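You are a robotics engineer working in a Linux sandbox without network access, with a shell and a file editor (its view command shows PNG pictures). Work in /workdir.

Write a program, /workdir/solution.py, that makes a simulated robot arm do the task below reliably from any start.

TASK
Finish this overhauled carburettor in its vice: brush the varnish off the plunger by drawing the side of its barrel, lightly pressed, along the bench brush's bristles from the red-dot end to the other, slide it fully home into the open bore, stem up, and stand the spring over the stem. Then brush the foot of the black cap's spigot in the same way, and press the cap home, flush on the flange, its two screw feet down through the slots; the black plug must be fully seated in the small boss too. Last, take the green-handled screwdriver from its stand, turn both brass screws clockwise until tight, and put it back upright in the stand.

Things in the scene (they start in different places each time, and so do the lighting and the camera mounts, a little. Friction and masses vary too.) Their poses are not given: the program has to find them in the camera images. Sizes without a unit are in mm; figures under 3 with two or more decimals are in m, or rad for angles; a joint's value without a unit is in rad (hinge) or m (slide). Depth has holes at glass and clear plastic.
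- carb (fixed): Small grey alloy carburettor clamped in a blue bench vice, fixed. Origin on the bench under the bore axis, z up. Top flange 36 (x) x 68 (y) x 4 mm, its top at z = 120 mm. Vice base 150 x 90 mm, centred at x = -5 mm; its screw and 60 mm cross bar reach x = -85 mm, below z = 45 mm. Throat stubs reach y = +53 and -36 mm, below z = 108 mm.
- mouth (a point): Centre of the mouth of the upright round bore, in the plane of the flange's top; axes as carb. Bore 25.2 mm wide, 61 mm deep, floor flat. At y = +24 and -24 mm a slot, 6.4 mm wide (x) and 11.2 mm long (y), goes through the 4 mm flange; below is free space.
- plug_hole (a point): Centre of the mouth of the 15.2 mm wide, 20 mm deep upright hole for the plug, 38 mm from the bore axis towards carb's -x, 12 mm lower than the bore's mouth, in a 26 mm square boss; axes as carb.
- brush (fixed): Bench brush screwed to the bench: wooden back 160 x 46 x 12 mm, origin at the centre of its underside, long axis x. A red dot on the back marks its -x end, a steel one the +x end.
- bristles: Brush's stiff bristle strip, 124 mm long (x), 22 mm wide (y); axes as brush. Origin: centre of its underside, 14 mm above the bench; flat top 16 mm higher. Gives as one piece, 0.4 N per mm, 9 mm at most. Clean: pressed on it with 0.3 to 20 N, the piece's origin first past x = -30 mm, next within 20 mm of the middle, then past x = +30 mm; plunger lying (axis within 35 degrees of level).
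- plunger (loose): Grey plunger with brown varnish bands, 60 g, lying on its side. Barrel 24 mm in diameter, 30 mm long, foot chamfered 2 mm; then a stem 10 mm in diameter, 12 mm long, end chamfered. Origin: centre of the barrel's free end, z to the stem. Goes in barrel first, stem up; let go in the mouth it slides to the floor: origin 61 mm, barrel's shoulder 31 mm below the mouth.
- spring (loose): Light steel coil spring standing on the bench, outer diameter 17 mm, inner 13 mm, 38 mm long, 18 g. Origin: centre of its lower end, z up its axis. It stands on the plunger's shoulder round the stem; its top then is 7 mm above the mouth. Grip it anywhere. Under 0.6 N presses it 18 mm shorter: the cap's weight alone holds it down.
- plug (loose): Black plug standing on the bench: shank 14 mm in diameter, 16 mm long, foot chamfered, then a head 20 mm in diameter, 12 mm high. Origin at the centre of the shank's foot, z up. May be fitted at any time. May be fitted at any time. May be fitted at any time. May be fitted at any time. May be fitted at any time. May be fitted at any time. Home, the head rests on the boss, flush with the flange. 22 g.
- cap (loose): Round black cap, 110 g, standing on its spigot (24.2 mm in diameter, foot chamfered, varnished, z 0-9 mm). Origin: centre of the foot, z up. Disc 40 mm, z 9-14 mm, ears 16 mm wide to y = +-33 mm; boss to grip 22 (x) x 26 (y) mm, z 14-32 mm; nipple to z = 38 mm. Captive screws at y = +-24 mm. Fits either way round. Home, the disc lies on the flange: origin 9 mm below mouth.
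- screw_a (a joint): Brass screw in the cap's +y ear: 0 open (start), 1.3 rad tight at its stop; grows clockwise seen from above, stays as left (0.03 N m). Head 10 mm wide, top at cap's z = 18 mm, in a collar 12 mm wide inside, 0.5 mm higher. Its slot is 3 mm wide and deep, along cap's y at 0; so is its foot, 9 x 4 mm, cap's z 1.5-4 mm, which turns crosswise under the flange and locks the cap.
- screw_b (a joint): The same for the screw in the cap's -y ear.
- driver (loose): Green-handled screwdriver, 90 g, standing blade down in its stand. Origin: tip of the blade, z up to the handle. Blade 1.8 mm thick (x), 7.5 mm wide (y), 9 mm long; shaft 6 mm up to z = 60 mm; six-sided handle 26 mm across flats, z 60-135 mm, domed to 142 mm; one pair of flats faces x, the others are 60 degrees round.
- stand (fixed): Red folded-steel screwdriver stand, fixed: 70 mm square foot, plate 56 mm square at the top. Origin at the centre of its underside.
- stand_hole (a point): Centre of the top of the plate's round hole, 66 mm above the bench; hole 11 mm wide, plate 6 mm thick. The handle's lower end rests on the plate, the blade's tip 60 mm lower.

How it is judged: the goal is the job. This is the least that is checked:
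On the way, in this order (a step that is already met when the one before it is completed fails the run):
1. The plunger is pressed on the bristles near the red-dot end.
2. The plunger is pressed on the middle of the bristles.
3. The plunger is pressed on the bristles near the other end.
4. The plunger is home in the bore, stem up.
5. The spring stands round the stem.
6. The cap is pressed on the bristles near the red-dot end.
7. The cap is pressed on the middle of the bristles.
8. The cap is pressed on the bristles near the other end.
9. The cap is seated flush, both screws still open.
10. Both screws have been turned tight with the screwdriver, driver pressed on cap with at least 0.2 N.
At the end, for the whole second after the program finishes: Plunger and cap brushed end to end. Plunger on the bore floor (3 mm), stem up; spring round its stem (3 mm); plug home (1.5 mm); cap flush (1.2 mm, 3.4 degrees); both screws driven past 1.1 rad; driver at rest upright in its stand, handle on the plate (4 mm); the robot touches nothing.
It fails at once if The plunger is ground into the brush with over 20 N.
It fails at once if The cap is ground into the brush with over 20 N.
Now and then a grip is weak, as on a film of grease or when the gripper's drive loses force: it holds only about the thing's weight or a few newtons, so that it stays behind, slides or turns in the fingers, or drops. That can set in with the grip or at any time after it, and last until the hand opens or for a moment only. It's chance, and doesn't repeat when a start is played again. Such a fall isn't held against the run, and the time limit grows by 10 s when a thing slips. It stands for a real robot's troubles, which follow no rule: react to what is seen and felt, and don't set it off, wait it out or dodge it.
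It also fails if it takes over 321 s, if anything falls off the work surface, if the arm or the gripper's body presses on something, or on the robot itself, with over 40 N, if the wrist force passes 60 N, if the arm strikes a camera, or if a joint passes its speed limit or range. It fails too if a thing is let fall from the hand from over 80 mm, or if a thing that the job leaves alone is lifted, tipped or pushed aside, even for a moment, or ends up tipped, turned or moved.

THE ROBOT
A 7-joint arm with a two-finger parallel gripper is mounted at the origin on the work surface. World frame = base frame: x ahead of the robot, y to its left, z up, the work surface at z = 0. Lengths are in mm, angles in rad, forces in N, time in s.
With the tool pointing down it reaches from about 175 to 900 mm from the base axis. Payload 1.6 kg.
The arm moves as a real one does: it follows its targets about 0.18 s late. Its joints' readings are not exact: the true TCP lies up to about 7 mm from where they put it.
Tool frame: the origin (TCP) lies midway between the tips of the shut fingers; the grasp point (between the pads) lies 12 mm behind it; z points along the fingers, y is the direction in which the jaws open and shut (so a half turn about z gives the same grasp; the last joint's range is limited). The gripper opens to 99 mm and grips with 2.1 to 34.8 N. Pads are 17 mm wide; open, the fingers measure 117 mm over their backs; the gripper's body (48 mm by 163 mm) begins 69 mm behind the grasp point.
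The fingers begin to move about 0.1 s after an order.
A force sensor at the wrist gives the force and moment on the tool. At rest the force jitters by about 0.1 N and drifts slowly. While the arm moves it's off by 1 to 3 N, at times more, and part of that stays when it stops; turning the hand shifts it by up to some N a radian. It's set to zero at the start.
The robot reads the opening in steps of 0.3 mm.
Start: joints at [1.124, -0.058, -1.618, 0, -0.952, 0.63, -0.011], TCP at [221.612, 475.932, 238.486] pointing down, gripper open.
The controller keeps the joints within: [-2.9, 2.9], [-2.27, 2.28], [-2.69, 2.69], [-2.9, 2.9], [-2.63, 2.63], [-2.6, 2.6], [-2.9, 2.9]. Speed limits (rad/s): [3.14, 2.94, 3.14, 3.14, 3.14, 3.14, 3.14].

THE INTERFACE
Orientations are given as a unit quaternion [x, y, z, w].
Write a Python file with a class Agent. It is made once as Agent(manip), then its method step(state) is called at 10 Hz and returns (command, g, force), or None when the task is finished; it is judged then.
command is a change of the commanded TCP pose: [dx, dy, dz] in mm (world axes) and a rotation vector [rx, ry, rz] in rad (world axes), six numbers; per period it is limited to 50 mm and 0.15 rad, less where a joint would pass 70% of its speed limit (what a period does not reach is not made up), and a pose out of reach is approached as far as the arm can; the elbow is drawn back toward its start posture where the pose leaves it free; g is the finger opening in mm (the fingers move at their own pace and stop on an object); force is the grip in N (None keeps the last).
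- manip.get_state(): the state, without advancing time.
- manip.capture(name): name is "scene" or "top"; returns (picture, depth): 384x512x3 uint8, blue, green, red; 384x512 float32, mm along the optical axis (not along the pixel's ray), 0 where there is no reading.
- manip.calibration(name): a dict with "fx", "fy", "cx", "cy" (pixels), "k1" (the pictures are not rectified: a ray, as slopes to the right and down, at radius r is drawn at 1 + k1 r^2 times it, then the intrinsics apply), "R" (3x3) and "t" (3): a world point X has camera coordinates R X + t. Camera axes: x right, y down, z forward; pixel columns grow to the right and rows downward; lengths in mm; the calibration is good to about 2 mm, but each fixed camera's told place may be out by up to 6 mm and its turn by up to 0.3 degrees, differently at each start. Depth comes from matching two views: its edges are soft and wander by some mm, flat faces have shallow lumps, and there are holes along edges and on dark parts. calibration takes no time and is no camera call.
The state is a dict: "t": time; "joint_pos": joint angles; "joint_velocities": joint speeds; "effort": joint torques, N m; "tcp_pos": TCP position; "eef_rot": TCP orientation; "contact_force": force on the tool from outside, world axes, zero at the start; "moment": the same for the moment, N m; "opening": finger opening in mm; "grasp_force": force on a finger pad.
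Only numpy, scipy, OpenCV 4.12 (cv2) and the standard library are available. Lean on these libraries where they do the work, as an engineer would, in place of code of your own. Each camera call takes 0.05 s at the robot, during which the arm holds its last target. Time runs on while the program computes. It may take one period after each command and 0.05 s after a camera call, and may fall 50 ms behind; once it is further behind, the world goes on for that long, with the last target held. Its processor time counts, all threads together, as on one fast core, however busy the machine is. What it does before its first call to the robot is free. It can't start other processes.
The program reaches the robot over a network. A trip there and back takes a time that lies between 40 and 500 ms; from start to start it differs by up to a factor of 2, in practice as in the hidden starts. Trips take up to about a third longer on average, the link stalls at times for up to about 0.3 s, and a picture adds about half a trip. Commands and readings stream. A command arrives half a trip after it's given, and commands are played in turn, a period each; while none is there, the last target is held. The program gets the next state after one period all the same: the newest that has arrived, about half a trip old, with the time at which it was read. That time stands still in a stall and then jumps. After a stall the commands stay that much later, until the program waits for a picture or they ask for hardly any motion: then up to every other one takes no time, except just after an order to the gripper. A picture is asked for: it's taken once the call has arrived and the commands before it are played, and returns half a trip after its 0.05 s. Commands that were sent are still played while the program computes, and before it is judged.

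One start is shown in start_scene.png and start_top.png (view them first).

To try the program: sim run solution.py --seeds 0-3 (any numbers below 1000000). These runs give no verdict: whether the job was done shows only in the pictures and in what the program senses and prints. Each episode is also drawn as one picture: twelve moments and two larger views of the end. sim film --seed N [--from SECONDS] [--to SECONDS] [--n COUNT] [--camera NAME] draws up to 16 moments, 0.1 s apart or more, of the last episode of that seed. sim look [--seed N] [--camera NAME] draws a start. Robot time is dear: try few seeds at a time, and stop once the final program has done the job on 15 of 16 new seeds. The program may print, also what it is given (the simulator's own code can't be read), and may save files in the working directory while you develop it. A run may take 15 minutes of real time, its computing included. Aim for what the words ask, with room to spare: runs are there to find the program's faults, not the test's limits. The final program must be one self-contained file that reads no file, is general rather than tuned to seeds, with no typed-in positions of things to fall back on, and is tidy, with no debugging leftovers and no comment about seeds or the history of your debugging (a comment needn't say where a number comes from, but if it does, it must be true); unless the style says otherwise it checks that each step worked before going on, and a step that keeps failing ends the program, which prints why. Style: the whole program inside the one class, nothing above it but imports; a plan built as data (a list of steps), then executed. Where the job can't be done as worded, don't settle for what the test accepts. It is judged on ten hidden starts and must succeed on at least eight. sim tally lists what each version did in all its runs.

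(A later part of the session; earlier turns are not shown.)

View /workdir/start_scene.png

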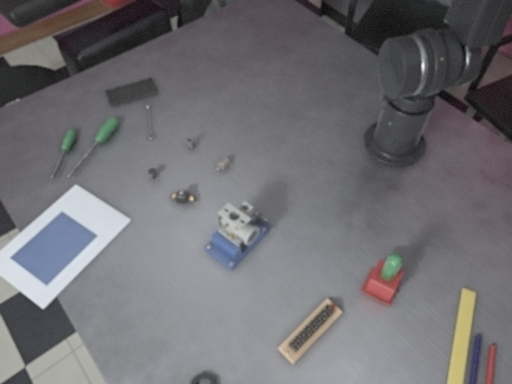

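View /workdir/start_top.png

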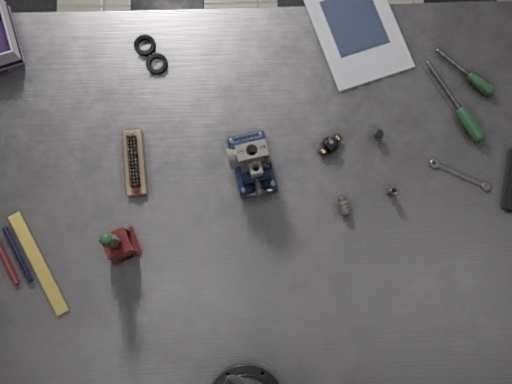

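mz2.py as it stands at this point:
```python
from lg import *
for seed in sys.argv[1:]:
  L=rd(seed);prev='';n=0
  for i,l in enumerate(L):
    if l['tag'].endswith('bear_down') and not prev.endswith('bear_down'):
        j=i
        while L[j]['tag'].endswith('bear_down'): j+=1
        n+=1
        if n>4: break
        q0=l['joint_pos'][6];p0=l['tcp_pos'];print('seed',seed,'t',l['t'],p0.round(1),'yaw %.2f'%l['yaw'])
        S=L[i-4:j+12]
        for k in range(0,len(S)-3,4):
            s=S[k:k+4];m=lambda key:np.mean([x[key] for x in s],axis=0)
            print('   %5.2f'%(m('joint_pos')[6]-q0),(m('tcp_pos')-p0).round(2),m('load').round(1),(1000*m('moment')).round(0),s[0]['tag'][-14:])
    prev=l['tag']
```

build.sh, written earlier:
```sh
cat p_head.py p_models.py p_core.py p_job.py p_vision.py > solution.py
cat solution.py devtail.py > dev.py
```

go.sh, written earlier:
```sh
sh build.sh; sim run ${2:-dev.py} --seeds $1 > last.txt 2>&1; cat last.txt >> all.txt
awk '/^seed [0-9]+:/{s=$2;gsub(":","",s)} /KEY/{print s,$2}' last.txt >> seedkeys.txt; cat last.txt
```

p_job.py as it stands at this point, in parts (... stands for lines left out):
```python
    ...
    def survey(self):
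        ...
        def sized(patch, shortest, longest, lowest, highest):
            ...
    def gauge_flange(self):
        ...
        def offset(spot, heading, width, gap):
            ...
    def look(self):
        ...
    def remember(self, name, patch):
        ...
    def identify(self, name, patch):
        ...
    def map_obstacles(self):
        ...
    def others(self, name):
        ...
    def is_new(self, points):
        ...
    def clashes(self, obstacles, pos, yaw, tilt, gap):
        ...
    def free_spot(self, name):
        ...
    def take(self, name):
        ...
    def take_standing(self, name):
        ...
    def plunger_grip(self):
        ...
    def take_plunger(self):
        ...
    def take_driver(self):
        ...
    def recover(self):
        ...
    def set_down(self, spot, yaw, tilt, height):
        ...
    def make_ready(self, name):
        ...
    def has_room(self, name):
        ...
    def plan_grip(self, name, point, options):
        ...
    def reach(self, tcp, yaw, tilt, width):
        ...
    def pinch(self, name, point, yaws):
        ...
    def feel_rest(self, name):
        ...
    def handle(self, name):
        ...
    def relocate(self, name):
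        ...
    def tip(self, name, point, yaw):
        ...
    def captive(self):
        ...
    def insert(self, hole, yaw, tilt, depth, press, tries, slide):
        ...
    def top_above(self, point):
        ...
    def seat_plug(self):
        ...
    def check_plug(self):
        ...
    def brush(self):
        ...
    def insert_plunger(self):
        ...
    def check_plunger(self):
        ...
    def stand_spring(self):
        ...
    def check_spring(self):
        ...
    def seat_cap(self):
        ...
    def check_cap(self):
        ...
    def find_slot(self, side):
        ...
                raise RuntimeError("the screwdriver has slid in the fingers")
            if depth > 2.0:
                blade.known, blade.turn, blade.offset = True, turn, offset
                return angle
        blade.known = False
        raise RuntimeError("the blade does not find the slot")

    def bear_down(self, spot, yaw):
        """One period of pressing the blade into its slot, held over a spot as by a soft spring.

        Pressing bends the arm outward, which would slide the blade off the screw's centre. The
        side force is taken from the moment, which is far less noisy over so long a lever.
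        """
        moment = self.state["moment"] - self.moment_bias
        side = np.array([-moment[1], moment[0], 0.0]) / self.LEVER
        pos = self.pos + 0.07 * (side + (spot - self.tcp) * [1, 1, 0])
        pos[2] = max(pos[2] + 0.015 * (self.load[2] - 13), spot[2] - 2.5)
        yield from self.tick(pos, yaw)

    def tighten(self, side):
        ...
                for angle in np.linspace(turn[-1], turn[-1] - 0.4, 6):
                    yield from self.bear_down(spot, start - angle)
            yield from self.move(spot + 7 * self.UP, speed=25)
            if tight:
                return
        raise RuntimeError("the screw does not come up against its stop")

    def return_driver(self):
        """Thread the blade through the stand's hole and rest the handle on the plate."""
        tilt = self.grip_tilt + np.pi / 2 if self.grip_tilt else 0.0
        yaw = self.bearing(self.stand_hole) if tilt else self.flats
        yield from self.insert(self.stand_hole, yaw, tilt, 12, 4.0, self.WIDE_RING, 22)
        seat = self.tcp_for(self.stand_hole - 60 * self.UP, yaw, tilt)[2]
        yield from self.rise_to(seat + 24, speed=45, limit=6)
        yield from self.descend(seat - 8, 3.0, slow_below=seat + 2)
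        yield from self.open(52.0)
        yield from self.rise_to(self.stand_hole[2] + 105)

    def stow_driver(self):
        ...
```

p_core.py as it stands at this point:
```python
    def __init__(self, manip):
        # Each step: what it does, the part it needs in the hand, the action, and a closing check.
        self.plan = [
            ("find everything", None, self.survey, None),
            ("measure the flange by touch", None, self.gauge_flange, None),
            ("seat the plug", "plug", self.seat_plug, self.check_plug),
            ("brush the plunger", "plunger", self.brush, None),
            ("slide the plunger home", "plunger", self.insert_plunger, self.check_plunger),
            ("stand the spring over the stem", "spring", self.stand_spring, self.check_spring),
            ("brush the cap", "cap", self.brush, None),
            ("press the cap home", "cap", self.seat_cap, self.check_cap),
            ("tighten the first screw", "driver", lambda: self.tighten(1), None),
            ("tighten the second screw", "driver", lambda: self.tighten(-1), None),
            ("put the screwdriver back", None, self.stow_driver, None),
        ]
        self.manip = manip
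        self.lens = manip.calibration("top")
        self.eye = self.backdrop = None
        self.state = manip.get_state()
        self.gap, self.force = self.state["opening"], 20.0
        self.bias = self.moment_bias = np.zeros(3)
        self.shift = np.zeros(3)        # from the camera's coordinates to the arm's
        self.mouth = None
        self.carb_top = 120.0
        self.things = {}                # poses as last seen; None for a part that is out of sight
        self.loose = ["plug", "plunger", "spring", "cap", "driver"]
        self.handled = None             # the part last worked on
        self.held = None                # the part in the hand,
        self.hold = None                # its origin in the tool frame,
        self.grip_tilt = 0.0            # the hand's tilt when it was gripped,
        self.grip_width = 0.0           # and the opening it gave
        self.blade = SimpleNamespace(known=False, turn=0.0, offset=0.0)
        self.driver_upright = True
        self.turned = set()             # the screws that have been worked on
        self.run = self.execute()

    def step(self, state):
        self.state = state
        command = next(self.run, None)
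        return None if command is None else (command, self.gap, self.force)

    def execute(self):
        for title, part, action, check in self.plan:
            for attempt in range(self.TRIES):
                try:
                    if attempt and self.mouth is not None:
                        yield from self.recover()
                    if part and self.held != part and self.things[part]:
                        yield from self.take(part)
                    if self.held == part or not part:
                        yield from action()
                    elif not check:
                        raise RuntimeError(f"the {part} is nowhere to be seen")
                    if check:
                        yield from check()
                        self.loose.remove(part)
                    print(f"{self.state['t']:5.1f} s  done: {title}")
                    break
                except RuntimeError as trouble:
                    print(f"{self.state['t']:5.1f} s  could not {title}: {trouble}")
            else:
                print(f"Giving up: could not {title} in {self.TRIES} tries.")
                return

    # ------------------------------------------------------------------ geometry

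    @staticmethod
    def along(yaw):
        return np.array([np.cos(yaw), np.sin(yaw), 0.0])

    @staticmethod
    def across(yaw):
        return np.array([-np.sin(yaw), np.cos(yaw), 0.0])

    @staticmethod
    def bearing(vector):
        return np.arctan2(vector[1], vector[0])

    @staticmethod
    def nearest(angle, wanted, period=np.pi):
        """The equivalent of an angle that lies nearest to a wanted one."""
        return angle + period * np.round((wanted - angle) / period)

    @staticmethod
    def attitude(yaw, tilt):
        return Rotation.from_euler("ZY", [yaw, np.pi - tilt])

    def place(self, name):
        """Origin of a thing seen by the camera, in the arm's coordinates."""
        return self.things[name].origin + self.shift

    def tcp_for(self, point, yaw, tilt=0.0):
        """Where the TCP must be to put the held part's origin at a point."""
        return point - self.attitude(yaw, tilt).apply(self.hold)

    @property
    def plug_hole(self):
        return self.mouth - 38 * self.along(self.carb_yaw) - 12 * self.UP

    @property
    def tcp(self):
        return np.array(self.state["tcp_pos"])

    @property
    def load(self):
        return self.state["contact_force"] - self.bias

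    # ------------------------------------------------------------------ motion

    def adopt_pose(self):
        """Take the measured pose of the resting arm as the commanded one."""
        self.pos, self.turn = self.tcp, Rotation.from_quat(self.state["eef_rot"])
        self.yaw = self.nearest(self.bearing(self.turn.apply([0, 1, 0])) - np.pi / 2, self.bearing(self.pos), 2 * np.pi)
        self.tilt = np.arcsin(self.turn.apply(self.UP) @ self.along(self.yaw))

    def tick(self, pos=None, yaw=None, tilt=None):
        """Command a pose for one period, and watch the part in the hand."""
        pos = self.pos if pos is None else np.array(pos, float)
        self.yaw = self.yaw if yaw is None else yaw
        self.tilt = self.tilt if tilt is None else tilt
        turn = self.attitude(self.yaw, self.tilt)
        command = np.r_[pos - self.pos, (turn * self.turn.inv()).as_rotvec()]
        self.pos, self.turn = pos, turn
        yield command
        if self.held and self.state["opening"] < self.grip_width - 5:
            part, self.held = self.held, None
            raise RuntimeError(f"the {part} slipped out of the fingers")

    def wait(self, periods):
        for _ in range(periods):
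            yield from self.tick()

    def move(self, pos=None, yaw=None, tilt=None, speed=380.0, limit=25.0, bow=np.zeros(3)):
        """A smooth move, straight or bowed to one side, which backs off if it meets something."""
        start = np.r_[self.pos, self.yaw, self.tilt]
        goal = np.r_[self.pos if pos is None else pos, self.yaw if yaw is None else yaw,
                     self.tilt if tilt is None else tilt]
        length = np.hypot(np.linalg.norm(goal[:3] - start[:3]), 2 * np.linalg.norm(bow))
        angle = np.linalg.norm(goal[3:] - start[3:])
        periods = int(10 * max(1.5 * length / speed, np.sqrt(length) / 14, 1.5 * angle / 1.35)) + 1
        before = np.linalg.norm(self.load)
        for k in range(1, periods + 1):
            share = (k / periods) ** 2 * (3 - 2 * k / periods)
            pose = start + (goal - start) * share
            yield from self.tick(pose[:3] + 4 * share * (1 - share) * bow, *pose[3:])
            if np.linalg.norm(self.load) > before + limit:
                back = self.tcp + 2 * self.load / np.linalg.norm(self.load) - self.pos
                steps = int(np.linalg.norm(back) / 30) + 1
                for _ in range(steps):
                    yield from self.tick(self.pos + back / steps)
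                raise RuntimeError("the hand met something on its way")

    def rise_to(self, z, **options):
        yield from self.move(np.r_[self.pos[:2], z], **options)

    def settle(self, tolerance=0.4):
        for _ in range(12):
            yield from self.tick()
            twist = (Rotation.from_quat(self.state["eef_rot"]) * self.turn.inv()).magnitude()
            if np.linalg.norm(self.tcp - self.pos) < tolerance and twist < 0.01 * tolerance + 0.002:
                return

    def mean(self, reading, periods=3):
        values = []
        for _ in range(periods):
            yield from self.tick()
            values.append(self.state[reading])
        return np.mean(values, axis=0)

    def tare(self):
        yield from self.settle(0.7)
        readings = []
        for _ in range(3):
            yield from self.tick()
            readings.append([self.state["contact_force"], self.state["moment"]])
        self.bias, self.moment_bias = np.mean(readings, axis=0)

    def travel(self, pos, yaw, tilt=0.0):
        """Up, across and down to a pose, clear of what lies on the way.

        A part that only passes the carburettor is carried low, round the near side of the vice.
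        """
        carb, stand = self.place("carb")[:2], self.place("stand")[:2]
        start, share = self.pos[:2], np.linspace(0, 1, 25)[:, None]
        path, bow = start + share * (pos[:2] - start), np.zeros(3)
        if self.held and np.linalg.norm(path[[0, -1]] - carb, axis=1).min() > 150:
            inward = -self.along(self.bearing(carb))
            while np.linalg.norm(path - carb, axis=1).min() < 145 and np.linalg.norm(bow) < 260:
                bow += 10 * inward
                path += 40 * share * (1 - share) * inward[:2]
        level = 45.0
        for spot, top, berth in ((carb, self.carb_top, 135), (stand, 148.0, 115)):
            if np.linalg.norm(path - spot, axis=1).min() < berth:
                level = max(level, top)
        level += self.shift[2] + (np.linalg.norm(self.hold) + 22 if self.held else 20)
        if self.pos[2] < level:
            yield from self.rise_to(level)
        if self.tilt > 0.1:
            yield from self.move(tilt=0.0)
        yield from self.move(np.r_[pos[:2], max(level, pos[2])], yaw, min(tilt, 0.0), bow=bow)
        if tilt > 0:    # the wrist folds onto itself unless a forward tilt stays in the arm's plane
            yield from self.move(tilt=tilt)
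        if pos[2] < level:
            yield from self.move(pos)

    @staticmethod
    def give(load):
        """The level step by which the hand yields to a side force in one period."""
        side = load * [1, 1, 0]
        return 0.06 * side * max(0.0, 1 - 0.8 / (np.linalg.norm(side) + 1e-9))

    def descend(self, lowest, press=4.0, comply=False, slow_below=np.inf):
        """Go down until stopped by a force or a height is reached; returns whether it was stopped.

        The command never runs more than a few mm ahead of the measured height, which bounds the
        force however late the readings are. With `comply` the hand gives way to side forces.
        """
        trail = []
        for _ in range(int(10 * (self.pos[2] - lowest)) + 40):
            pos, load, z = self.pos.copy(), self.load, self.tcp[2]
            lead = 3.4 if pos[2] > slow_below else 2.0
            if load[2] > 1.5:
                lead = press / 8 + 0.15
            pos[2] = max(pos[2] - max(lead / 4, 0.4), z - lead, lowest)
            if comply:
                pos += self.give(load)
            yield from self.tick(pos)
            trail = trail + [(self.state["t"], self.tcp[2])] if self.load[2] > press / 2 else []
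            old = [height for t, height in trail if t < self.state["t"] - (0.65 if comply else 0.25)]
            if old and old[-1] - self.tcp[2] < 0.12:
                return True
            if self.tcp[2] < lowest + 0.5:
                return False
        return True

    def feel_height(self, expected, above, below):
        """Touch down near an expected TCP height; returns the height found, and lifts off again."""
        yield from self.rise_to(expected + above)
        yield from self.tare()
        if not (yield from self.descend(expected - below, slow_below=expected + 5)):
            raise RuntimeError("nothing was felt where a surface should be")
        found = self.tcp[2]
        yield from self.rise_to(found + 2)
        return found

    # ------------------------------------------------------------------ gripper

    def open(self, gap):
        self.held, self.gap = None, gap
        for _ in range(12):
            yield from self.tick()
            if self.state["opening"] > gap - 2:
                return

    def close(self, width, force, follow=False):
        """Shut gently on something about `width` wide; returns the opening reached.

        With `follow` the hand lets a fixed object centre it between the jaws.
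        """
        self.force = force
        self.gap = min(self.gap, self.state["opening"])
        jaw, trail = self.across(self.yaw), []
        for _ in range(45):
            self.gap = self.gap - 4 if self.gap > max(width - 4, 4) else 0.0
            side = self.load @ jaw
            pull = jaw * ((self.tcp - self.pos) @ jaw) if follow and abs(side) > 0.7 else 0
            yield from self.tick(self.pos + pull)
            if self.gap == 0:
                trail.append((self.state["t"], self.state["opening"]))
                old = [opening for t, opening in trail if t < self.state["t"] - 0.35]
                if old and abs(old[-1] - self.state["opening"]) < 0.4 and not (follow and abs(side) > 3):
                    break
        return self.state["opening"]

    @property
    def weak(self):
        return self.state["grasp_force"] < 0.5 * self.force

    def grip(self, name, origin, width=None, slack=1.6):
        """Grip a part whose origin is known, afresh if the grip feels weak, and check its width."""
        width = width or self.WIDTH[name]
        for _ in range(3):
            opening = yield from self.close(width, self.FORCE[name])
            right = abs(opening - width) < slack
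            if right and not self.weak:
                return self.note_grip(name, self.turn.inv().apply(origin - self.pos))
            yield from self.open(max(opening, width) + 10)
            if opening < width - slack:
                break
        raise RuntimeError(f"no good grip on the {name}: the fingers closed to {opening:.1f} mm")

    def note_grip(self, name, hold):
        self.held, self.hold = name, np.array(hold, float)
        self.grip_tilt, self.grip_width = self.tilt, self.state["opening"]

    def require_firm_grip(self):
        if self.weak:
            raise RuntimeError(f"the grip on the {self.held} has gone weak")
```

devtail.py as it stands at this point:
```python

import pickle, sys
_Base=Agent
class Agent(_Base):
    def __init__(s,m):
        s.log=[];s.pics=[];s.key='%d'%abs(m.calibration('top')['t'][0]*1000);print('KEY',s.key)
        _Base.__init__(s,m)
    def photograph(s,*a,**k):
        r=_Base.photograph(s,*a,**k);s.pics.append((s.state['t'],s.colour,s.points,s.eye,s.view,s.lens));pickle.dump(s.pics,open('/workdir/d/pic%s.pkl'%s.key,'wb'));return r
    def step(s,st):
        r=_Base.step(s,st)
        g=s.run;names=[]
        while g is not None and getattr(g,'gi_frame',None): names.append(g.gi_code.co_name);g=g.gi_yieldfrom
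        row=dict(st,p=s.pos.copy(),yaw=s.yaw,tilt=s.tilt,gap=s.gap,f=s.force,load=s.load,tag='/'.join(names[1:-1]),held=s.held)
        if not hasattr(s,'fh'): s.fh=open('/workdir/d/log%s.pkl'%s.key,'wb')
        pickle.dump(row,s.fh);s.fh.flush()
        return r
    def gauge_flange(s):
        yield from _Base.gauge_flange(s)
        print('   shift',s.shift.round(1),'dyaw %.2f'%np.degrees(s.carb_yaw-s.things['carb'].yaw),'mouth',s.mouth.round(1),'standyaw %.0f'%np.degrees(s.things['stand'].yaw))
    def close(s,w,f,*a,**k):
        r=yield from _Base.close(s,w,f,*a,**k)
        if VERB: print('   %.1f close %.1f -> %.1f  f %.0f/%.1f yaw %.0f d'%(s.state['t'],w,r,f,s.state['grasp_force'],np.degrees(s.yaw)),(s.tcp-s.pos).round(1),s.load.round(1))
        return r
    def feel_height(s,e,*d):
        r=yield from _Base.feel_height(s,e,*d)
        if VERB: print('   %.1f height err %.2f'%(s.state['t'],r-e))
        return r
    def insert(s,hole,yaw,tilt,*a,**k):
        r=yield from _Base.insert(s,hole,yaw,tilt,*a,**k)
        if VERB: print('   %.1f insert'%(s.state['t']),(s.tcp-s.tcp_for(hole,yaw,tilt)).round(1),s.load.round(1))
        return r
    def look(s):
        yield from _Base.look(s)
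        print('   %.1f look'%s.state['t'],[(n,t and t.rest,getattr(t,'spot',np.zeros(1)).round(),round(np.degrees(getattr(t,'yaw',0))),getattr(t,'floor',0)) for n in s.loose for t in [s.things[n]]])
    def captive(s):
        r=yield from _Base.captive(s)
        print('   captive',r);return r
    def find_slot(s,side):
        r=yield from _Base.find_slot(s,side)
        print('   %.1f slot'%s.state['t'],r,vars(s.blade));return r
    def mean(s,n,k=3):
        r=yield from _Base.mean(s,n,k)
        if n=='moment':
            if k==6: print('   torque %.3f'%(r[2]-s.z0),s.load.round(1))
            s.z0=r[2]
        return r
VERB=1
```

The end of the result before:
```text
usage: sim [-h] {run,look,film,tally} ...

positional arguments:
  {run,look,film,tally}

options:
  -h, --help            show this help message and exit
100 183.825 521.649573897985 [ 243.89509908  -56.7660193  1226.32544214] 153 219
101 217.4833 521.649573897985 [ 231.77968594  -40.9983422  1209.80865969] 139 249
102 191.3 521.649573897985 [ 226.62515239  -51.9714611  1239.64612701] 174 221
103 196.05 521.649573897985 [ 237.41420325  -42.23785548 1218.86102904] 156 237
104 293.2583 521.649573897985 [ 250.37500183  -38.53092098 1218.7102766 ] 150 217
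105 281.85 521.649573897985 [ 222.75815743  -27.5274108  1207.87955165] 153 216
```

```bash
cd /workdir && cat > exptail.py <<'E'

_B2=Agent
class Agent(_B2):
    TRIES=1
    def __init__(s,m):
        _B2.__init__(s,m)
        p=s.plan
        s.plan[:]=[p[0],p[1],p[7],('scan','driver',s.scan,None)]
    def scan(s):
        for side,seq in ((1,np.r_[0,-.2,-.4,-.6,-.8,-.4,0:2.41:.2,2.2:.1:-.2]),(-1,np.r_[0,.5,1.0,1.5,1.3:.3:-.2,1.0,1.5,2.0,1.8:.5:-.2])):
            yield from s.find_slot(side)
            spot,start=np.r_[s.pos[:2],s.tcp[2]],s.yaw
            for _ in range(10): yield from s.bear_down(spot,start)
            a=0
            for b in seq:
                for x in np.linspace(a,b,int(abs(b-a)/.06)+2)[1:]: yield from s.bear_down(spot,start-x)
                a=b;M=[]
                for _ in range(14):
                    yield from s.bear_down(spot,start-a);M.append(s.state['moment']-s.moment_bias)
                M=np.array(M)*1000
                print('sw',side,'%.2f'%a,M[4:9,2].mean().round(),M[9:,2].mean().round(),M[9:,:2].mean(0).round(),(s.tcp-spot).round(2),s.load.round(1))
            yield from s.move(spot+7*s.UP,speed=25)
E
cat dev.py exptail.py > exp.py; sh go.sh 104 exp.py | grep -v close
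```

```text
seed 104: ran (166.37 s, 0.17 s of it while the program computed)
  peaks (forces smoothed over 0.04 s; joint_speed as a share of its limit): {'wrist_N': 11.8, 'joint_speed': 0.58}
  printed:
    KEY 49965
      0.5 s  done: find everything
       7.1 height err 3.42
       shift [4.  0.9 3.4] dyaw -0.04 mouth [557.1  34.7 123.4] standyaw 1
     18.9 s  done: measure the flange by touch
       36.4 insert [  0.1  -0.1 -10.7] [0.7 0.2 2.4]
       41.3 height err -0.22
     41.3 s  done: press the cap home
       66.0 slot 0.0 {'known': True, 'turn': 0.0, 'offset': 0.0}
    sw 1 0.00 -3.0 -7.0 [ 41. 205.] [-0.24  0.03 -0.19] [-0.7  0.4 10.9]
    sw 1 -0.20 -14.0 -12.0 [-34. 100.] [-0.14  0.03 -0.23] [-0.3  0.  12. ]
    sw 1 -0.40 -36.0 -27.0 [-13.  75.] [-0.19  0.03 -0.24] [-0.3  0.2 12. ]
    sw 1 -0.60 -52.0 -53.0 [39. 22.] [-0.08  0.05 -0.23] [ 0.1  0.3 12.3]
    sw 1 -0.80 -69.0 -67.0 [-58.  25.] [-0.1   0.03 -0.22] [-0.1 -0.1 12.1]
    sw 1 -0.40 -27.0 -22.0 [32. 57.] [-0.24  0.03 -0.25] [-0.   0.2 12. ]
    sw 1 0.00 -1.0 3.0 [11. 47.] [-0.24  0.03 -0.24] [ 0.  -0.1 12.2]
    sw 1 0.20 4.0 0.0 [114. 171.] [-0.26  0.03 -0.26] [-0.4  0.3 12.3]
    sw 1 0.40 17.0 12.0 [ -8. 127.] [-0.55  0.21 -0.25] [-0.2 -0.2 12. ]
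    sw 1 0.60 29.0 22.0 [27. 22.] [-0.44  0.22 -0.24] [ 0.   0.  12.2]
    sw 1 0.80 31.0 26.0 [168.  89.] [-0.28  0.24 -0.27] [-0.2  0.6 12.8]
    sw 1 1.00 31.0 26.0 [69. 74.] [-0.25  0.38 -0.26] [-0.3  0.3 12.8]
    sw 1 1.20 27.0 32.0 [140.  62.] [-0.22  0.4  -0.27] [-0.4  0.1 12.7]
    sw 1 1.40 26.0 29.0 [98. 62.] [-0.18  0.47 -0.25] [-0.3  0.2 12.6]
    sw 1 1.60 29.0 31.0 [137.  30.] [-0.13  0.47 -0.25] [-0.4  0.2 12.5]
    sw 1 1.80 35.0 27.0 [130.  22.] [-0.11  0.49 -0.26] [-0.4  0.3 12.5]
    sw 1 2.00 51.0 47.0 [127. -14.] [ 0.1   0.56 -0.25] [-0.1  0.4 12.2]
    sw 1 2.20 53.0 59.0 [ 124. -121.] [ 0.56  0.62 -0.25] [ 0.4  0.4 11.9]
    sw 1 2.40 54.0 60.0 [117.  20.] [ 0.49  0.62 -0.2 ] [-0.2  0.4 11.6]
    sw 1 2.20 50.0 43.0 [149. -98.] [ 0.01  0.58 -0.24] [ 0.1  0.3 11.4]
    sw 1 2.00 29.0 33.0 [127.  11.] [-0.    0.5  -0.25] [-0.2  0.4 11.5]
    sw 1 1.80 15.0 10.0 [114.  22.] [-0.01  0.48 -0.26] [-0.3  0.3 11.8]
    sw 1 1.60 -7.0 -1.0 [106.  32.] [ 0.01  0.37 -0.24] [-0.4  0.3 12.3]
    sw 1 1.40 -5.0 -13.0 [112. -11.] [-0.04  0.28 -0.22] [-0.1  0.2 11.9]
    sw 1 1.20 -2.0 -1.0 [87. -6.] [-0.03  0.2  -0.23] [-0.1  0.3 11.9]
    sw 1 1.00 -25.0 -20.0 [63.  4.] [-0.02  0.1  -0.23] [ 0.1  0.1 11.9]
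    sw 1 0.80 -26.0 -27.0 [41. 58.] [-0.14  0.09 -0.23] [-0.2 -0.2 11.8]
    sw 1 0.60 -26.0 -25.0 [79. 45.] [-0.17  0.11 -0.22] [-0.2  0.1 11.9]
    sw 1 0.40 -34.0 -28.0 [91. 46.] [-0.16  0.1  -0.22] [-0.3  0.2 12. ]
    sw 1 0.20 -33.0 -32.0 [101.  49.] [-0.17  0.09 -0.22] [-0.1  0.2 12. ]
       126.4 slot 0.0 {'known': True, 'turn': 0.0, 'offset': 0.0}
    sw -1 0.00 -3.0 -0.0 [ 64. 220.] [-0.21  0.04 -0.27] [-0.7  0.3 11.1]
    sw -1 0.50 31.0 39.0 [ 38. 131.] [-0.24  0.04 -0.32] [-0.6 -0.  12. ]
    sw -1 1.00 30.0 33.0 [55. 51.] [-0.23  0.04 -0.32] [-0.2 -0.2 12. ]
    sw -1 1.50 33.0 32.0 [-19.  28.] [-0.16  0.1  -0.32] [-0.3 -0.2 11.8]
    sw -1 1.30 -2.0 1.0 [-94.  35.] [-0.16  0.1  -0.32] [-0.3 -0.5 11.6]
    sw -1 1.10 -6.0 -3.0 [-26.  16.] [-0.11  0.11 -0.31] [-0.3 -0.2 11.6]
    sw -1 0.90 -1.0 -4.0 [26.  6.] [-0.04 -0.02 -0.33] [-0.1 -0.  11.8]
    sw -1 0.70 -17.0 -16.0 [-25. -48.] [ 0.15 -0.25 -0.35] [ 0.3 -0.2 12.2]
    sw -1 0.50 -30.0 -26.0 [ -32. -105.] [ 0.39 -0.25 -0.35] [ 0.3 -0.1 12.2]
    sw -1 1.00 1.0 9.0 [-68. -37.] [ 0.38 -0.26 -0.35] [-0.1 -0.5 12.1]
    sw -1 1.50 18.0 16.0 [ 58. -39.] [ 0.4   0.23 -0.35] [-0.1 -0.2 11.5]
    sw -1 2.00 37.0 29.0 [ -66. -274.] [ 0.89  0.37 -0.39] [ 0.8 -0.5 11.6]
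    sw -1 1.80 10.0 9.0 [  11. -195.] [ 0.77  0.09 -0.39] [ 0.6 -0.1 11.3]
    sw -1 1.60 1.0 0.0 [  66. -164.] [ 0.54 -0.01 -0.36] [ 0.5 -0.  10.9]
    sw -1 1.40 -1.0 -1.0 [  58. -108.] [ 0.37 -0.01 -0.35] [ 0.2  0.1 11.2]
    sw -1 1.20 -3.0 -2.0 [ 43. -60.] [ 0.26 -0.02 -0.35] [ 0.2 -0.1 11.1]
    sw -1 1.00 -5.0 -4.0 [-118.  -55.] [ 0.18 -0.02 -0.34] [ 0.  -0.5 11.3]
    sw -1 0.80 -18.0 -19.0 [ -29. -148.] [ 0.2  -0.22 -0.35] [ 0.4 -0.2 10.9]
    sw -1 0.60 -23.0 -22.0 [ -38. -180.] [ 0.5  -0.22 -0.38] [ 0.6 -0.1 11.5]
    164.9 s  done: scan
seed 104 drawn, picture: /workdir/pics/film_47_104.png
1 run
```

```bash
cd /workdir && python3 - <<'E'
s=open('p_job.py').read()
a=s.index('    def bear_down('); b=s.index('    def return_driver(self):')
s=s[:a]+'''    def centre_blade(self, slot):
        """Slide the blade against the collar at both ends of its slot; returns the TCP midway."""
        floor, ends = np.r_[self.pos[:2], self.tcp[2]], []
        yield from self.rise_to(floor[2] + 0.8)
        for way in (1, -1):
            yield from self.move(floor + 0.8 * self.UP + 3.0 * way * self.along(slot))
            yield from self.wait(6)
            ends.append(self.tcp + self.blade_load / 4 - floor)     # the contact gives 1 mm under 4 N
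        middle = floor + np.mean(ends, axis=0) @ self.along(slot) * self.along(slot)
        yield from self.move(middle + 0.8 * self.UP)
        yield from self.rise_to(middle[2])
        return middle

    def turn_screw(self, angle):
        """Turn the screw under the blade from an angle to its stop; returns the torque it bears there.

        The hand gives way across the slot but is held along it, where the blade would cam out.
        """
        start, slot = self.yaw, self.carb_yaw + np.pi / 2
        spot = yield from self.centre_blade(slot - angle)
        left, torques = 1.3 - angle, []
        full = left + 0.85      # the blade lags in the slot by about 0.5 rad, and more at the stop
        for turn in np.r_[np.zeros(4), np.arange(0, full, 0.06), np.full(11, full), full - np.arange(1, 6) * 0.08]:
            heading = slot - angle - np.clip(turn - 0.5, 0, left)
            along, across = self.along(heading), self.across(heading)
            spot += (self.tcp - spot) @ across * across
            pos = self.pos + 0.07 * (self.blade_load @ across) * across + 0.12 * ((spot - self.tcp) @ along) * along
            pos[2] = max(pos[2] + 0.015 * (self.load[2] - 4), spot[2] - 1.5)
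            yield from self.tick(pos, start - turn)
            torques.append(self.state["moment"][2])
        risen = self.tcp[2] - spot[2]
        yield from self.move(spot + 7 * self.UP, speed=25)
        yield from self.wait(3)
        idle = yield from self.mean("moment", 8)
        return np.mean(torques[-11:-2]) - idle[2] if risen < 1.0 else 0.0

    def tighten(self, side):
        """Turn a screw until it resists with more than its running friction of 0.03 N m."""
        for _ in range(3):
            angle = yield from self.find_slot(side)
            self.turned.add(side)
            if (yield from self.turn_screw(angle)) > 0.038:
                return
        raise RuntimeError("the screw does not come up against its stop")

'''+s[b:]
open('p_job.py','w').write(s)
s=open('p_core.py').read()
s=s.replace('''        return self.state["contact_force"] - self.bias
''','''        return self.state["contact_force"] - self.bias

    @property
    def blade_load(self):
        """Side force on the screwdriver's tip, from the moment: less noisy over so long a lever."""
        moment = self.state["moment"] - self.moment_bias
        return np.array([-moment[1], moment[0], 0.0]) / self.LEVER
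''')
open('p_core.py','w').write(s)
s=open('devtail.py').read()
a=s.index("    def mean(s,n,k=3):");b=s.index("VERB=1")
s=s[:a]+'''    def centre_blade(s,a):
        p=s.pos.copy();r=yield from _Base.centre_blade(s,a);print('   centre',(r-p).round(2));return r
    def turn_screw(s,a):
        r=yield from _Base.turn_screw(s,a);print('   torque %.3f'%r);return r
'''+s[b:]
open('devtail.py','w').write(s)
E
cat > exptail.py <<'E'

_B2=Agent
class Agent(_B2):
    TRIES=1
    def __init__(s,m):
        _B2.__init__(s,m)
        p=s.plan
        s.plan[:]=[p[0],p[1],p[7],p[8],p[9],p[9]]
E
sed -i 's/bear_down/turn_screw/g; s/S=L\[i-4/S=L[i-32/' mz2.py
sh build.sh;cat dev.py exptail.py > exp.py; sh go.sh 105 exp.py | grep -v close; python3 mz2.py 105
```

```text
seed 105: ran (116.79 s, 0.19 s of it while the program computed)
  peaks (forces smoothed over 0.04 s; joint_speed as a share of its limit): {'wrist_N': 8.3, 'joint_speed': 0.54}
  printed:
    KEY 32931
      0.6 s  done: find everything
       7.2 height err 3.38
       shift [-1.7  1.2  3.4] dyaw 0.42 mouth [543.9  63.2 123.4] standyaw 14
     19.2 s  done: measure the flange by touch
       37.7 insert [  0.2   0.  -10.6] [ 0.  -0.1  5.1]
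       42.7 height err -0.20
     42.7 s  done: press the cap home
       65.9 slot 0.0 {'known': True, 'turn': 0.0, 'offset': 0.0}
       centre [-0.    0.03  0.64]
       torque 0.046
     75.1 s  done: tighten the first screw
       83.3 slot 0.0 {'known': True, 'turn': 0.0, 'offset': 0.9}
       centre [ 0.   -0.03  0.65]
       torque 0.033
       96.8 slot 1.3 {'known': True, 'turn': 0.0, 'offset': 0.45}
       centre [-0.15 -0.04  0.64]
       torque 0.021
       108.3 slot 1.3 {'known': True, 'turn': 0.0, 'offset': 0.225}
       centre [-0.15 -0.04  0.6 ]
       torque 0.025
    115.4 s  could not tighten the second screw: the screw does not come up against its stop
    Giving up: could not tighten the second screw in 1 tries.
seed 105 drawn, picture: /workdir/pics/film_48_105.png
1 run
seed 105 t 67.925 [543.5  84.3 215.1] yaw 1.58
    0.01 [-0.04  2.93  2.08] [0.  0.  0.2] [ 3.  0. 13.] d_slot/descend
    0.01 [-0.03  2.94  0.17] [-0.1  0.   0.7] [14. 10.  6.] d_slot/descend
    0.01 [ 0.16  2.97 -0.67] [-1.   0.2  6.6] [ 75. 295.   7.] d_slot/descend
    0.01 [ 0.2   2.98 -0.74] [-1.1  0.2  7.5] [ 84. 346.  -0.] e/rise_to/move
    0.01 [ 0.25  4.24 -0.44] [-0.  -0.4  2.5] [-55.  53.  12.] tre_blade/wait
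    0.01 [-0.08  5.81 -0.32] [ 0.3 -0.5  0.6] [-67. -20.  21.] tre_blade/wait
    0.00 [-0.03  2.89 -0.03] [ 0.  -0.1  0. ] [26. -4.  4.] tre_blade/wait
   -0.00 [-0.    0.08  0.04] [0.2 0.1 0.2] [79. -6.  7.] tre_blade/wait
    0.00 [-0.18  1.23 -0.11] [-0.  -0.1  0.3] [12. -8. -0.] rew/turn_screw
    0.01 [-0.12  3.3  -0.55] [-0.2 -1.   4.3] [-230.   66.    6.] rew/turn_screw
    0.08 [ 0.09  3.61 -0.65] [-0.5 -0.8  5.9] [-217.  110.    6.] rew/turn_screw
    0.30 [ 0.19  3.64 -0.65] [-0.5 -0.1  5.8] [-22. 155.  13.] rew/turn_screw
    0.54 [ 0.31  3.67 -0.64] [ 0.1 -0.1  5.7] [ 9. 42. 35.] rew/turn_screw
    0.78 [ 0.31  3.68 -0.58] [0.3 0.1 4.4] [74. 35. 43.] rew/turn_screw
    1.02 [ 0.28  3.58 -0.54] [0.4 0.5 3.6] [168. -11.  47.] rew/turn_screw
    1.26 [ 0.22  3.5  -0.53] [0.9 0.5 3.2] [245. -85.  38.] rew/turn_screw
    1.50 [ 0.16  3.48 -0.53] [1.4 0.6 3. ] [ 259. -181.   29.] rew/turn_screw
    1.74 [ 0.13  3.47 -0.52] [1.8 0.5 3.1] [ 246. -283.   28.] rew/turn_screw
    1.98 [ 0.05  3.46 -0.51] [1.5 0.1 3.2] [ 168. -309.   39.] rew/turn_screw
    2.14 [-0.32  3.31 -0.52] [1.9 0.2 3.5] [ 212. -405.   44.] rew/turn_screw
    2.15 [-1.05  2.93 -0.54] [3.1 1.2 4.3] [ 506. -727.   47.] rew/turn_screw
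    2.11 [-2.34  2.71 -0.67] [2.6 1.1 6.3] [ 462. -521.   17.] rew/turn_screw
    1.86 [-3.25  2.51 -0.8 ] [1.1 0.2 6.7] [ 230. -112.   -6.] urn_screw/move
    1.76 [-2.24  2.79  2.13] [ 0.7 -0.3 -0.3] [ 48. -39.  -5.] urn_screw/move
    1.76 [-0.8   3.41  5.83] [ 0.5 -0.4 -0.1] [-7. -8. -8.] urn_screw/mean
seed 105 t 85.3167 [543.2  36.4 215.2] yaw 1.58
    0.00 [-0.31  2.7   2.17] [-0.  -0.1  0. ] [13. -6. 10.] d_slot/descend
    0.00 [-0.07  2.72  0.07] [-0.3  0.1  0.6] [16. 21.  4.] d_slot/descend
    0.00 [ 0.14  2.73 -0.75] [-1.3  0.4  6.3] [ 84. 302.   5.] d_slot/descend
    0.00 [ 0.16  2.73 -0.77] [-1.3  0.3  6.5] [ 86. 328.  11.] e/rise_to/move
    0.01 [ 0.18  4.5  -0.49] [-0.2 -0.2  1.8] [-89.  50.   7.] tre_blade/wait
    0.01 [-0.11  5.7  -0.34] [ 0.1 -0.2 -0. ] [-47. -16.   8.] tre_blade/wait
    0.00 [ 0.08  2.   -0.09] [ 0.   0.1 -0.2] [49. -8.  9.] tre_blade/wait
   -0.00 [ 0.1  -0.13  0.1 ] [-0.   0.3  0. ] [ 65. -15.  14.] tre_blade/wait
    0.00 [-0.09  1.44 -0.13] [-0.1  0.   0.1] [ 4. -8.  5.] rew/turn_screw
    0.01 [-0.04  3.14 -0.56] [-0.3 -0.6  3.1] [-142.   57.   13.] rew/turn_screw
    0.12 [ 0.17  3.29 -0.64] [-0.5 -0.2  4.4] [-75.  92.  13.] rew/turn_screw
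    0.35 [ 0.16  3.34 -0.69] [-1.   0.4  5. ] [ 67. 257.  21.] rew/turn_screw
    0.59 [ 0.13  3.34 -0.7 ] [-0.5  0.2  5.4] [ 29. 136.  39.] rew/turn_screw
    0.83 [ 0.05  3.33 -0.69] [0.2 0.  5.4] [-53.  33.  38.] rew/turn_screw
    1.07 [-0.    3.26 -0.67] [ 0.3 -0.   4.5] [32. -2. 40.] rew/turn_screw
    1.31 [-0.03  3.19 -0.66] [0.3 0.3 4.4] [107. -45.  39.] rew/turn_screw
    1.55 [-0.1   3.15 -0.64] [0.6 0.4 4.4] [122. -73.  37.] rew/turn_screw
    1.71 [-0.17  3.09 -0.64] [0.9 0.3 4.3] [ 157. -107.   31.] rew/turn_screw
    1.93 [-0.31  2.83 -0.63] [1.  0.3 4. ] [ 209. -194.   30.] rew/turn_screw
    2.12 [-0.5   2.8  -0.62] [1.2 0.1 4.1] [ 163. -183.   35.] rew/turn_screw
    2.15 [-0.76  2.67 -0.63] [1.8 0.5 4.4] [ 271. -353.   32.] rew/turn_screw
    2.10 [-1.13  2.62 -0.65] [1.8 0.5 4.8] [ 266. -354.   21.] rew/turn_screw
    1.84 [-1.66  2.53 -0.66] [1.1 0.1 4.6] [  90. -158.   14.] urn_screw/move
    1.76 [-1.58  2.43  2.64] [ 0.5 -0.1 -0.3] [  7.  -1. -13.] urn_screw/move
    1.75 [-0.6   2.84  5.89] [ 0.5 -0.4 -0.1] [-1. -6. -5.] urn_screw/mean
seed 105 t 98.8167 [541.2  38.8 214.8] yaw 0.28
    0.00 [2.75 0.81 2.44] [ 0.2 -0.1 -0.1] [-11. -18.   5.] d_slot/descend
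    0.00 [2.79 0.81 0.46] [ 0.2 -0.4  0.5] [-48. -14.  15.] d_slot/descend
    0.00 [ 3.12  0.81 -0.34] [-0.3 -0.3  5.5] [-64. 114.   4.] d_slot/descend
    0.00 [ 3.14  0.8  -0.41] [-0.4 -0.4  6.6] [-54. 119.  -3.] e/rise_to/move
    0.00 [ 4.23  1.18 -0.23] [-0.6 -0.6  3.1] [-140.  159.    4.] tre_blade/wait
    0.00 [ 5.38  1.55 -0.08] [-0.2 -0.2  0.9] [-40.  76.   3.] tre_blade/wait
    0.00 [1.86 0.84 0.48] [ 0.1 -0.  -0.1] [-33. -33.  -7.] tre_blade/wait
    0.00 [0.05 0.06 0.62] [ 0.2 -0.  -0.2] [  4. -55.   1.] tre_blade/wait
    0.00 [ 1.34  0.11 -0.13] [-0.3 -0.1  1.6] [-30.  82.  -3.] rew/turn_screw
    0.00 [ 3.13  0.73 -0.28] [-0.8 -0.6  4.2] [-154.  177.    6.] rew/turn_screw
    0.11 [ 3.43  0.93 -0.31] [-0.4 -0.5  4.6] [-47. 110.   3.] rew/turn_screw
    0.34 [ 3.52  1.03 -0.29] [ 0.  -0.1  4.1] [20. 22.  9.] rew/turn_screw
    0.58 [ 3.49  1.13 -0.25] [ 0.4 -0.1  3.4] [ 78. -82.  19.] rew/turn_screw
    0.80 [ 3.54  1.21 -0.25] [1.4 0.3 2.8] [ 143. -336.   20.] rew/turn_screw
    0.85 [ 3.04  1.18 -0.25] [3.  1.1 3. ] [ 371. -792.   17.] rew/turn_screw
    0.85 [ 2.49  0.89 -0.28] [4.6 1.8 3.5] [  551. -1229.    26.] rew/turn_screw
    0.77 [ 2.21  0.83 -0.31] [4.2 1.5 4.5] [  525. -1137.    21.] rew/turn_screw
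    0.51 [ 0.96  0.7  -0.32] [2.6 0.8 4.5] [ 290. -684.   12.] urn_screw/move
    0.45 [0.58 0.41 3.73] [ 0.2 -0.4 -0.5] [ -5. -45.   4.] urn_screw/wait
seed 105 t 110.325 [541.5  38.6 214.7] yaw 0.28
    0.00 [2.55 0.79 2.73] [0.1 0.1 0.3] [-3.  3.  2.] d_slot/descend
    0.00 [2.55 0.79 0.75] [-0.   0.1  0.6] [ 1. -6.  0.] d_slot/descend
    0.00 [ 2.9   0.81 -0.18] [-0.4 -0.   5.2] [-41. 118.  -2.] d_slot/descend
    0.00 [ 2.93  0.81 -0.27] [-0.5  0.   6.4] [-42. 129.  -5.] e/rise_to/move
    0.00 [ 4.26  0.96 -0.13] [-0.8 -0.2  3.7] [-61. 197.   2.] tre_blade/wait
    0.00 [5.23 1.49 0.01] [-0.4 -0.3  1.4] [-67.  99.   9.] tre_blade/wait
    0.00 [1.66 0.89 0.64] [0.2 0.1 0.2] [ -8. -29.  -2.] tre_blade/wait
    0.00 [-0.15  0.05  0.73] [0.2 0.  0.2] [ 12. -39.  -0.] tre_blade/wait
    0.00 [ 1.34  0.13 -0.04] [-0.4 -0.   2.5] [-11. 119.   1.] rew/turn_screw
    0.00 [ 2.85  0.73 -0.15] [-0.6 -0.4  4.3] [-141.  184.    9.] rew/turn_screw
    0.09 [ 3.09  0.9  -0.17] [-0.5 -0.2  4.6] [-51. 116.   5.] rew/turn_screw
    0.31 [ 3.26  0.94 -0.15] [-0.2  0.6  4.7] [145.  45.   2.] rew/turn_screw
    0.55 [ 3.31  0.94 -0.11] [0.4 0.4 3.2] [158. -43.  15.] rew/turn_screw
    0.77 [ 3.39  0.94 -0.09] [1.  0.5 2.8] [ 195. -282.   14.] rew/turn_screw
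    0.85 [ 2.89  1.03 -0.09] [2.7 1.2 2.7] [ 337. -745.   13.] rew/turn_screw
    0.85 [ 2.24  1.05 -0.11] [4.2 1.6 3.2] [  502. -1202.    27.] rew/turn_screw
    0.75 [ 1.9   1.03 -0.15] [4.2 1.8 4. ] [  520. -1124.    12.] rew/turn_screw
    0.50 [ 0.36  0.93 -0.08] [2.5 1.  3.4] [ 247. -628.   11.] urn_screw/move
    0.45 [0.63 0.88 4.48] [-0.1 -0.1 -0. ] [-17.  -7. -10.] urn_screw/wait
```

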